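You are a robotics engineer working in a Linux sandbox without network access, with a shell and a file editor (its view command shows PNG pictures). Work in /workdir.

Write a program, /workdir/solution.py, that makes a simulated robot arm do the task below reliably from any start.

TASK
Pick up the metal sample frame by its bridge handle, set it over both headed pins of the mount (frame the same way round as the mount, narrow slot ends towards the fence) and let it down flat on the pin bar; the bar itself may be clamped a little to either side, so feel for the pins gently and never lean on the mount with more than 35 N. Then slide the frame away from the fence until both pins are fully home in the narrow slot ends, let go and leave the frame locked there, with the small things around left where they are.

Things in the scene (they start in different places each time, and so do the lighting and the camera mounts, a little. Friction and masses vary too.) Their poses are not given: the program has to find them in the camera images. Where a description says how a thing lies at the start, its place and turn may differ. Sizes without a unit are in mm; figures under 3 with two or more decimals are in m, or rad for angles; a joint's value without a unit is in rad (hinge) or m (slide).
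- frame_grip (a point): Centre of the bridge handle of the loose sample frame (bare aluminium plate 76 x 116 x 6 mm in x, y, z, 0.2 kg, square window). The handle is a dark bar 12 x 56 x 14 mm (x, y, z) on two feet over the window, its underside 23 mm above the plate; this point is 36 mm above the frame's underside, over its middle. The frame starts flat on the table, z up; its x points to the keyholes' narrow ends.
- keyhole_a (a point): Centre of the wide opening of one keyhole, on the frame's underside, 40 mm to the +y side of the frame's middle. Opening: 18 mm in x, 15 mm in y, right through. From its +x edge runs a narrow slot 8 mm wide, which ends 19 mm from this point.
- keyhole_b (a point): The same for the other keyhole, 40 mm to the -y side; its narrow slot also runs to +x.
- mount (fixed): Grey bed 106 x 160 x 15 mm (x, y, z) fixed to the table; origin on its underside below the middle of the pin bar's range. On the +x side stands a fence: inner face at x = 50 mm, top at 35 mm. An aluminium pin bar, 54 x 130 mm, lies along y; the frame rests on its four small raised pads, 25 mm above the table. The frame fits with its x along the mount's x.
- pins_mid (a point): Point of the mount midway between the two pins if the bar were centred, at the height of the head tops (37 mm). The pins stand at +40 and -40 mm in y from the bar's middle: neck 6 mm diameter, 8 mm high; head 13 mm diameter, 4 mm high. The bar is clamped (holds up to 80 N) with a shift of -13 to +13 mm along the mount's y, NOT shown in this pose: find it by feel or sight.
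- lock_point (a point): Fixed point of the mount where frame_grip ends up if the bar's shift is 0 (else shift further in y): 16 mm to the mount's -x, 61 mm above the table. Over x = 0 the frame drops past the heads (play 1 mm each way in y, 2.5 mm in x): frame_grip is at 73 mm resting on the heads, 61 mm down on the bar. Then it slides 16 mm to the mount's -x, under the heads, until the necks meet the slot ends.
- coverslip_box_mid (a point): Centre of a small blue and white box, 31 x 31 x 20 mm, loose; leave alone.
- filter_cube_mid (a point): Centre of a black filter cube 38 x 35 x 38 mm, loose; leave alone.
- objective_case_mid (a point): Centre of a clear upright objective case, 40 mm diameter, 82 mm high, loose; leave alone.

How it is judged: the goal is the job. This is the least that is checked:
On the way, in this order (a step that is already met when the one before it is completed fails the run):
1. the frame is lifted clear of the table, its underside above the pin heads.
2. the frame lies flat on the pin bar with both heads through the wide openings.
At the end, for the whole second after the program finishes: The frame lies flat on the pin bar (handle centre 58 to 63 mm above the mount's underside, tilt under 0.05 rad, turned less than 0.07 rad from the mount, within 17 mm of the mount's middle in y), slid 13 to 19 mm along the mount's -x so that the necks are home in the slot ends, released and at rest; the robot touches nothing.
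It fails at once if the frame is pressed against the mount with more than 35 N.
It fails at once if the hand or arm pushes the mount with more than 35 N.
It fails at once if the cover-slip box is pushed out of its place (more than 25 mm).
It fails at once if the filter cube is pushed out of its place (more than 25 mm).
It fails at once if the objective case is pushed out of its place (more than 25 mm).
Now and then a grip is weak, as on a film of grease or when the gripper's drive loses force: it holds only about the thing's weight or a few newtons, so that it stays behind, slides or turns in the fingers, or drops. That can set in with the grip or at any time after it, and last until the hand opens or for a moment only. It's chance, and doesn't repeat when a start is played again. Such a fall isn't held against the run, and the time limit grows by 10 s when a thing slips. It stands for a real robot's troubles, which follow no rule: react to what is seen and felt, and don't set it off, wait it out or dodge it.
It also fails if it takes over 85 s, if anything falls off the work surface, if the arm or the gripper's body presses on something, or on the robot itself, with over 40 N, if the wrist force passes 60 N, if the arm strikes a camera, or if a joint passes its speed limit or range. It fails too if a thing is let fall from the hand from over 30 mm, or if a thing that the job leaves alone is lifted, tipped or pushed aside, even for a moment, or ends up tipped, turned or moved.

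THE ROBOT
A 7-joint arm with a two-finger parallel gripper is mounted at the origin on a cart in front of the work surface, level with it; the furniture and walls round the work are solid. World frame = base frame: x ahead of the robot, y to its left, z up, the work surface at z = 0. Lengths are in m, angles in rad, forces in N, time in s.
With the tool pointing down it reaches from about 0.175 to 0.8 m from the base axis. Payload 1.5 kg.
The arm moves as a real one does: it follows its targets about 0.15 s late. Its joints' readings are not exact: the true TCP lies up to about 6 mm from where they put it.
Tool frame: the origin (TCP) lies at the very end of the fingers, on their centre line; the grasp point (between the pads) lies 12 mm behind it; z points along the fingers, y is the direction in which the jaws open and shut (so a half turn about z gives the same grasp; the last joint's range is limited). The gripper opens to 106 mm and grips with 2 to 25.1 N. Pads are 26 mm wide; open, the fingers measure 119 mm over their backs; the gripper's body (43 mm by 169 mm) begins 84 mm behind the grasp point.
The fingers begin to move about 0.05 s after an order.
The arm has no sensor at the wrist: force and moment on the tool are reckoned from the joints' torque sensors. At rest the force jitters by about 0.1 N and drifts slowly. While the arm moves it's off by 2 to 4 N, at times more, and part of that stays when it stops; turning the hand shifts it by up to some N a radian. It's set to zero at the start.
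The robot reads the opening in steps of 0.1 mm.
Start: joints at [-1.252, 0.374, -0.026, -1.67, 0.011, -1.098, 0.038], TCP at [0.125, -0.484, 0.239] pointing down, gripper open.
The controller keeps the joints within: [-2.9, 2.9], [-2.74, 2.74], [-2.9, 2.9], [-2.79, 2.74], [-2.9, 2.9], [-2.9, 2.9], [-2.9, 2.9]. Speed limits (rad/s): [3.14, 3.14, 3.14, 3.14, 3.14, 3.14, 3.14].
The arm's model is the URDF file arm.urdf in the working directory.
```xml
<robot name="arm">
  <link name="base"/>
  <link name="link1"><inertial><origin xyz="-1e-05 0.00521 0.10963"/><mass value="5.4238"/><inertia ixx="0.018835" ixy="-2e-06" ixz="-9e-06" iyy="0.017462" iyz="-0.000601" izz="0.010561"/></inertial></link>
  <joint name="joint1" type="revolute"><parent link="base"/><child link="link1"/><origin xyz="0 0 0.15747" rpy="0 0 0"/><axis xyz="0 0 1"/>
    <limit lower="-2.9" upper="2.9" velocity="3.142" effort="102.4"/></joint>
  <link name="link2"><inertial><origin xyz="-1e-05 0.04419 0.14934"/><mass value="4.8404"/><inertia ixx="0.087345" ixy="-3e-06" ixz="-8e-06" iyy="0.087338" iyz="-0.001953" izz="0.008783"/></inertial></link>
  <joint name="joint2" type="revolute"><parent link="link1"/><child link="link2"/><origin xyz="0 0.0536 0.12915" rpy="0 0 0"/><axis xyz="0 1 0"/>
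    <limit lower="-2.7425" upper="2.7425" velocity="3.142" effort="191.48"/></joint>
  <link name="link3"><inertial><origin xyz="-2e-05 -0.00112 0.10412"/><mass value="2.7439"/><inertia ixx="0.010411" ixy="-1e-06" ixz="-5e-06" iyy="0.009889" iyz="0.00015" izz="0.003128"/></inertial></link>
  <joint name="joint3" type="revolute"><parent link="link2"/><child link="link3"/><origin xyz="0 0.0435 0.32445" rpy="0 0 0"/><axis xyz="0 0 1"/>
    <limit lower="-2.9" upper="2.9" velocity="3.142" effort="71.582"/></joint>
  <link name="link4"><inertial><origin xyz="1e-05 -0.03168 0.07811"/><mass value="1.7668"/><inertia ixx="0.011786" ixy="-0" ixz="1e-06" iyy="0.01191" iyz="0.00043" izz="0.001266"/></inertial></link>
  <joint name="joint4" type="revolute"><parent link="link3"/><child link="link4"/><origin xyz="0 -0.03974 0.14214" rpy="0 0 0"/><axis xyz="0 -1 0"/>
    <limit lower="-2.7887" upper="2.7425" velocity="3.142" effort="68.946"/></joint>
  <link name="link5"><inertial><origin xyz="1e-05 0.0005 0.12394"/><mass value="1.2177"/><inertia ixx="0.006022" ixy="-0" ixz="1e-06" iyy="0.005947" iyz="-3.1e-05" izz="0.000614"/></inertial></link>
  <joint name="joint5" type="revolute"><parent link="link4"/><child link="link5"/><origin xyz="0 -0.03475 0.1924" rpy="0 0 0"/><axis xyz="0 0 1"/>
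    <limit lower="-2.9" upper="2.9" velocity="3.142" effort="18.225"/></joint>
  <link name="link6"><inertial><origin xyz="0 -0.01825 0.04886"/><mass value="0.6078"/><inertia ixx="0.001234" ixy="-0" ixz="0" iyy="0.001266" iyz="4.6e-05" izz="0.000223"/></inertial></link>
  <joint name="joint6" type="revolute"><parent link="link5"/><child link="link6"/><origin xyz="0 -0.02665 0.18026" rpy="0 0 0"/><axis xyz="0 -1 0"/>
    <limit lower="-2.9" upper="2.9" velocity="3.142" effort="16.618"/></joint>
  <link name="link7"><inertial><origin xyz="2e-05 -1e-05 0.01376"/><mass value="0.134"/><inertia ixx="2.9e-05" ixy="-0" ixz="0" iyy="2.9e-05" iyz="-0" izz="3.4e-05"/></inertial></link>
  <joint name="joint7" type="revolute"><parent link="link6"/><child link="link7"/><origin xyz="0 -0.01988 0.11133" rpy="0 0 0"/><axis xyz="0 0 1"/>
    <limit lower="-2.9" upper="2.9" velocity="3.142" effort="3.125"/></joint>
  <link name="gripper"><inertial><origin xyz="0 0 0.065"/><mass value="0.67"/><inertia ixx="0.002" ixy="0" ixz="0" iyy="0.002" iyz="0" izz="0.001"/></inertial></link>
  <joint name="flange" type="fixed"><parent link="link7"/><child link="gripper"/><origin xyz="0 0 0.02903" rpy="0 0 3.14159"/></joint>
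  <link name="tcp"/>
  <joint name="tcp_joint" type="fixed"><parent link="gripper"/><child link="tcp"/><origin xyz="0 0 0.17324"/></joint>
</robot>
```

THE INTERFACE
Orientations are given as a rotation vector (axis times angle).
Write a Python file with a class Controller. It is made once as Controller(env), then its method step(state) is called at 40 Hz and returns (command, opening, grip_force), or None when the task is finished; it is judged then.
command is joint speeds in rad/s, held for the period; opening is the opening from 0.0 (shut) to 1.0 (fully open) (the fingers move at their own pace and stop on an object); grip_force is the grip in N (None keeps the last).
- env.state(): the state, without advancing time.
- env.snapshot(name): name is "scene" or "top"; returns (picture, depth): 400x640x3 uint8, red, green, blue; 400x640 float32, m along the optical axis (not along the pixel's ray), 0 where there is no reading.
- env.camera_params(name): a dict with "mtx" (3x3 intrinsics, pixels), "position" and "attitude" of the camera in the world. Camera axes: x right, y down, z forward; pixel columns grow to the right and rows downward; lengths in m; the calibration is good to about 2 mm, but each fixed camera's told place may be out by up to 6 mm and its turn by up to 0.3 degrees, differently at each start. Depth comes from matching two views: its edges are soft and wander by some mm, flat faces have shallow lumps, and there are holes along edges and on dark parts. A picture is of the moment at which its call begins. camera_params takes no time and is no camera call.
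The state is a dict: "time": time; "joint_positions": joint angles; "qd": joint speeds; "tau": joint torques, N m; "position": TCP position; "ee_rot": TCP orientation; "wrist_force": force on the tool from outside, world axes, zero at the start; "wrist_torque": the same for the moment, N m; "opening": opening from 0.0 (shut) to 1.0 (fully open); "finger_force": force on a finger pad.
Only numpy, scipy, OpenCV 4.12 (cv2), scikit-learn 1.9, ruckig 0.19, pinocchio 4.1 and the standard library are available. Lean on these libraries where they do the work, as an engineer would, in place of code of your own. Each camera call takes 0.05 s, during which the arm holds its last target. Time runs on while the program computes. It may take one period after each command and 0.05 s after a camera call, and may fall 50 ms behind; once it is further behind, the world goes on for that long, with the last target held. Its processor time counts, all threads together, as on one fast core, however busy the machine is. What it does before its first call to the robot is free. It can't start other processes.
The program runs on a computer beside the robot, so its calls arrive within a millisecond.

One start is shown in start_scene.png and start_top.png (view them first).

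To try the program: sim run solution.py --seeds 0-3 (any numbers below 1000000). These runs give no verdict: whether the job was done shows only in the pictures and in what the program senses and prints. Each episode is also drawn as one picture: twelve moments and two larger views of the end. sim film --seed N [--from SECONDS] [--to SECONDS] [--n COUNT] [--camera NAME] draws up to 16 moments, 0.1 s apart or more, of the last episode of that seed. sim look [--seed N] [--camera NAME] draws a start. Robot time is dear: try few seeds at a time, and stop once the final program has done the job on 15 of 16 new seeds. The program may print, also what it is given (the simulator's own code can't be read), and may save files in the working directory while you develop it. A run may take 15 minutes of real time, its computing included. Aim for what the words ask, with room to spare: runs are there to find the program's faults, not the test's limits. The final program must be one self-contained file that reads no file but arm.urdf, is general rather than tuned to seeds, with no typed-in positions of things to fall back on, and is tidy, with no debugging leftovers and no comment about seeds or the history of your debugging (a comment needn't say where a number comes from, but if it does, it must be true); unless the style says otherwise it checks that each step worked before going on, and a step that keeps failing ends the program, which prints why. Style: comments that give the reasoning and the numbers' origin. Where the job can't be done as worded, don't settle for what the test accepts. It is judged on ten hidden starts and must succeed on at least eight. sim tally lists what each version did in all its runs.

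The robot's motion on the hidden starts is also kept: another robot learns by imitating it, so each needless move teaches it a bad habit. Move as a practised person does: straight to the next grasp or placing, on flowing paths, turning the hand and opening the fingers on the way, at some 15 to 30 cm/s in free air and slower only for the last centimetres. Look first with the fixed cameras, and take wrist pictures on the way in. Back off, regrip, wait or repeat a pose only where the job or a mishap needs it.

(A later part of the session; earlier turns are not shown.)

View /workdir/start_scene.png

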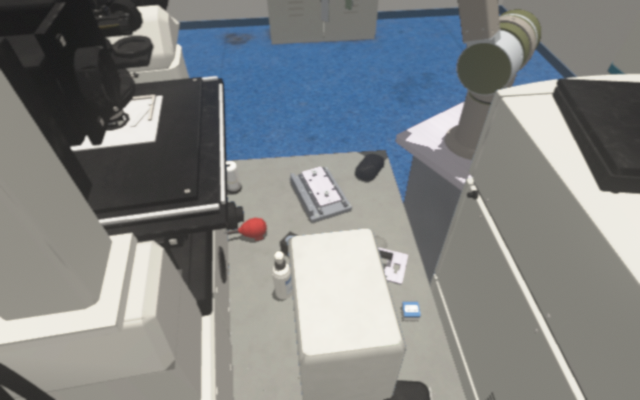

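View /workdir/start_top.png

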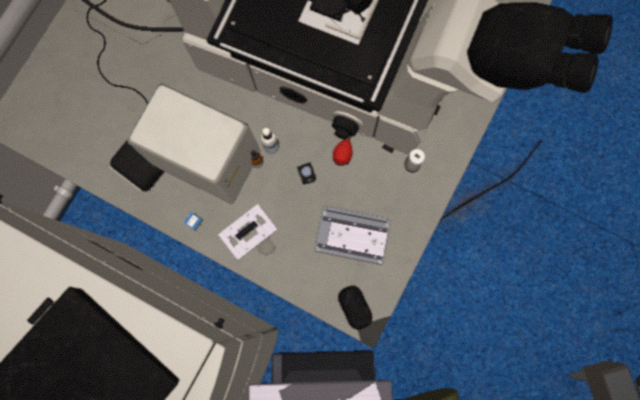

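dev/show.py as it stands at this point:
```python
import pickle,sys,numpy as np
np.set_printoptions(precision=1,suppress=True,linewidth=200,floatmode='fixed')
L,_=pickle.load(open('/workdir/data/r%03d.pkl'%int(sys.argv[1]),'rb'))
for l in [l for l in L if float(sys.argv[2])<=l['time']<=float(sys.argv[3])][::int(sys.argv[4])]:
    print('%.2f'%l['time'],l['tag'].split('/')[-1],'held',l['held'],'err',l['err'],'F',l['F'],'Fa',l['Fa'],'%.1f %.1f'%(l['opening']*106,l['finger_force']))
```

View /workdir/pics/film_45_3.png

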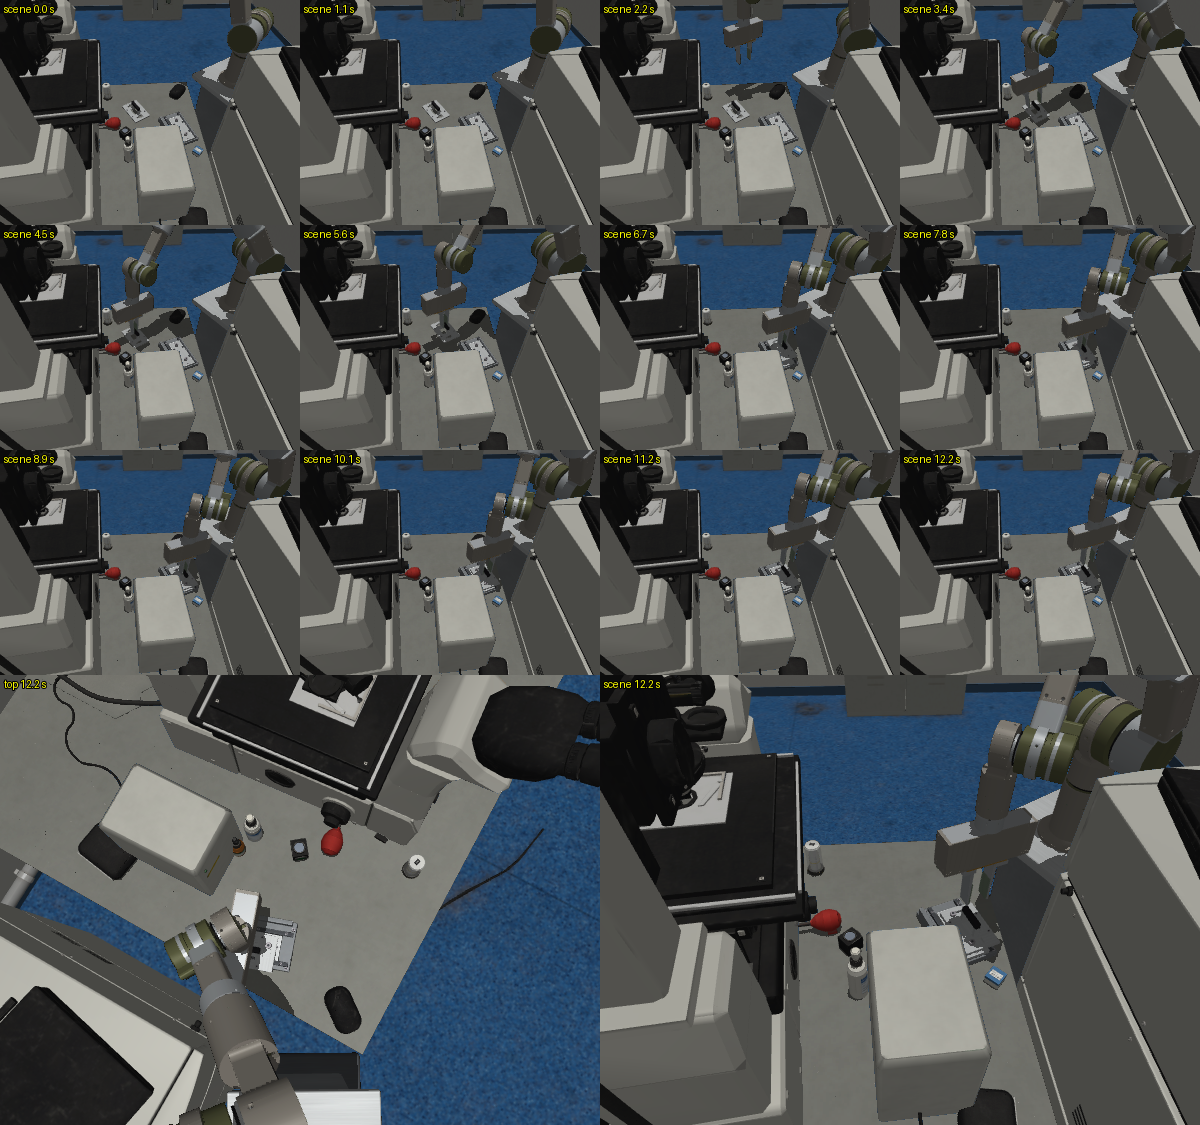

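```bash
cd /workdir; python dev/show.py 3 4.9 6.9 2; sim film --seed 0 --from 5.2 --to 8.6 --n 12 --camera scene
```

```text
4.91 grip held [136.2 160.8  -0.2] err [ 1.6 -1.1  0.2] F [-2.2  1.5  1.6] Fa [-0.0  0.7  1.0] 19.7 1.4
4.96 grip held [136.6 160.3  -0.2] err [ 1.2 -0.7  0.2] F [-1.5  1.1 -0.1] Fa [ 0.7  0.3 -0.7] 16.7 0.9
5.01 grip held [136.6 160.1  -0.2] err [ 1.2 -0.4  0.2] F [-1.7  1.0  1.2] Fa [0.5 0.1 0.6] 13.8 1.2
5.06 pause held [136.2 160.3  -0.2] err [ 1.5 -0.6  0.2] F [-1.7  0.1 -0.1] Fa [ 0.5 -0.8 -0.7] 11.9 25.0
5.11 pause held [136.4 160.2  -0.2] err [ 1.4 -0.6  0.2] F [-2.3  1.3  2.1] Fa [-0.2  0.4  1.5] 11.9 25.0
5.16 follow held [142.7 156.5   0.0] err [ 1.2 -0.4  0.2] F [0.0 0.0 0.0] Fa [ 0.2 -0.9  0.1] 11.9 25.0
5.21 follow held [142.7 156.5   0.0] err [ 1.2 -0.4  0.6] F [ 0.5  0.5 -0.7] Fa [ 0.7 -0.4 -0.6] 11.9 25.0
5.26 follow held [142.7 156.6  -0.0] err [ 1.2 -0.4  2.1] F [ 0.3  0.1 -0.0] Fa [ 0.5 -0.8  0.0] 11.9 25.0
5.31 follow held [142.7 156.5  -0.0] err [ 1.2 -0.4  5.4] F [ 0.2  0.5 -0.1] Fa [ 0.5 -0.4 -0.0] 11.9 25.0
5.36 follow held [142.7 156.6   0.0] err [ 1.2 -0.4 10.6] F [ 1.3 -0.1 -2.0] Fa [ 1.5 -1.0 -2.0] 11.9 25.0
5.41 follow held [142.2 156.5   0.6] err [ 1.7 -0.4 17.1] F [ 2.3 -0.5 -4.1] Fa [ 2.5 -1.4 -4.0] 11.9 25.0
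5.46 follow held [140.8 156.2   3.2] err [ 3.1 -0.0 22.8] F [ 0.7 -1.3 -4.5] Fa [ 0.9 -2.2 -4.4] 11.9 25.0
5.51 follow held [141.1 156.1   8.3] err [ 2.8  0.1 26.5] F [ 1.3 -1.3 -5.6] Fa [ 1.6 -2.3 -5.6] 11.9 25.0
5.56 follow held [142.3 156.1  15.5] err [ 1.6  0.0 28.0] F [ 1.7 -0.6 -4.4] Fa [ 1.9 -1.5 -4.3] 11.9 25.0
5.61 follow held [143.3 155.8  24.1] err [ 0.6  0.3 27.2] F [ 1.4  0.0 -3.6] Fa [ 1.6 -0.9 -3.5] 11.9 25.0
5.66 follow held [143.9 155.2  33.0] err [-0.6  0.2 24.5] F [ 1.8 -1.2 -3.7] Fa [ 2.0 -2.1 -3.6] 11.9 25.0
5.71 follow held [144.2 154.9  41.6] err [-2.5 -1.2 20.1] F [ 2.4 -2.2 -3.7] Fa [ 2.7 -3.1 -3.6] 11.9 25.0
5.76 follow held [144.4 155.1  49.3] err [-5.6 -4.5 14.7] F [ 2.3 -0.5 -3.1] Fa [ 2.5 -1.4 -3.1] 11.9 25.0
5.81 follow held [144.1 155.3  55.6] err [-9.5 -9.3  9.3] F [ 2.3  1.2 -3.5] Fa [ 2.5  0.3 -3.4] 11.9 25.0
5.86 follow held [142.7 154.3  60.2] err [-13.7 -14.4   4.8] F [ 2.6  1.2 -3.2] Fa [ 2.8  0.3 -3.1] 11.9 25.0
5.91 follow held [141.0 151.4  63.4] err [-18.8 -18.9   1.6] F [ 3.1  0.2 -2.8] Fa [ 3.3 -0.7 -2.8] 11.9 25.0
5.96 follow held [136.9 146.7  65.1] err [-23.0 -23.1  -0.1] F [ 2.8 -0.7 -2.8] Fa [ 3.0 -1.7 -2.7] 11.9 25.0
6.01 follow held [131.2 141.1  65.7] err [-26.2 -27.3  -0.7] F [ 2.6  1.4 -3.7] Fa [ 2.9  0.5 -3.6] 11.9 25.0
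6.06 follow held [124.6 134.3  65.9] err [-29.0 -30.7  -0.9] F [ 2.5  1.5 -3.7] Fa [ 2.8  0.6 -3.6] 11.9 25.0
6.11 follow held [117.0 125.9  66.1] err [-30.9 -32.5  -1.1] F [ 2.0  1.8 -3.9] Fa [ 2.2  0.9 -3.9] 11.9 25.0
6.16 follow held [108.6 116.2  66.3] err [-31.9 -33.0  -1.3] F [ 1.8  1.4 -3.5] Fa [ 2.1  0.5 -3.4] 11.9 25.0
6.21 follow held [ 99.6 106.1  66.5] err [-32.3 -33.1  -1.5] F [ 2.2 -0.8 -3.4] Fa [ 2.4 -1.7 -3.3] 11.9 25.0
6.26 follow held [90.4 96.0 66.6] err [-32.6 -33.2  -1.6] F [ 1.3  0.3 -4.2] Fa [ 1.5 -0.6 -4.2] 11.9 25.0
6.31 follow held [81.2 85.8 66.7] err [-32.8 -33.3  -1.7] F [ 1.0  1.7 -3.1] Fa [ 1.2  0.8 -3.0] 11.9 25.0
6.36 follow held [71.9 75.5 66.8] err [-32.9 -33.2  -1.8] F [ 1.6  0.6 -2.8] Fa [ 1.8 -0.3 -2.8] 11.9 25.0
6.41 follow held [62.5 65.1 66.9] err [-32.5 -32.6  -1.9] F [ 0.8  0.3 -2.9] Fa [ 1.1 -0.6 -2.8] 11.9 25.0
6.46 follow held [53.1 54.8 66.9] err [-31.3 -31.2  -1.9] F [ 0.3  1.4 -2.8] Fa [ 0.5  0.5 -2.8] 11.9 25.0
6.51 follow held [43.8 44.7 67.0] err [-28.9 -28.5  -2.0] F [-0.5  1.0 -2.8] Fa [-0.3  0.1 -2.7] 11.9 25.0
6.56 follow held [34.8 34.8 67.0] err [-25.4 -24.7  -2.0] F [-0.9  0.9 -3.7] Fa [-0.7 -0.0 -3.7] 11.9 25.0
6.61 follow held [26.5 25.8 67.1] err [-21.4 -20.2  -2.2] F [-0.4  1.1 -3.4] Fa [-0.1  0.2 -3.4] 11.9 25.0
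6.66 follow held [19.2 18.0 67.1] err [-17.0 -15.6  -3.0] F [ 0.2  2.1 -2.9] Fa [ 0.5  1.2 -2.9] 11.9 25.0
6.71 follow held [13.3 11.6 67.0] err [-12.6 -10.9  -4.8] F [ 0.3  2.1 -3.6] Fa [ 0.5  1.2 -3.5] 11.9 25.0
6.76 follow held [ 8.7  6.6 66.8] err [-8.7 -6.5 -7.0] F [-1.5  2.0 -3.2] Fa [-1.3  1.1 -3.1] 11.9 25.0
6.81 follow held [ 5.6  3.1 66.0] err [-5.6 -3.1 -8.6] F [-1.7  1.7 -3.4] Fa [-1.5  0.8 -3.3] 11.9 25.0
6.86 follow held [ 3.6  1.0 64.6] err [-3.6 -1.0 -8.9] F [-1.4  2.4 -3.9] Fa [-1.2  1.5 -3.8] 11.9 25.0
picture: /workdir/pics/part_0_0.png
```

View /workdir/pics/part_0_0.png

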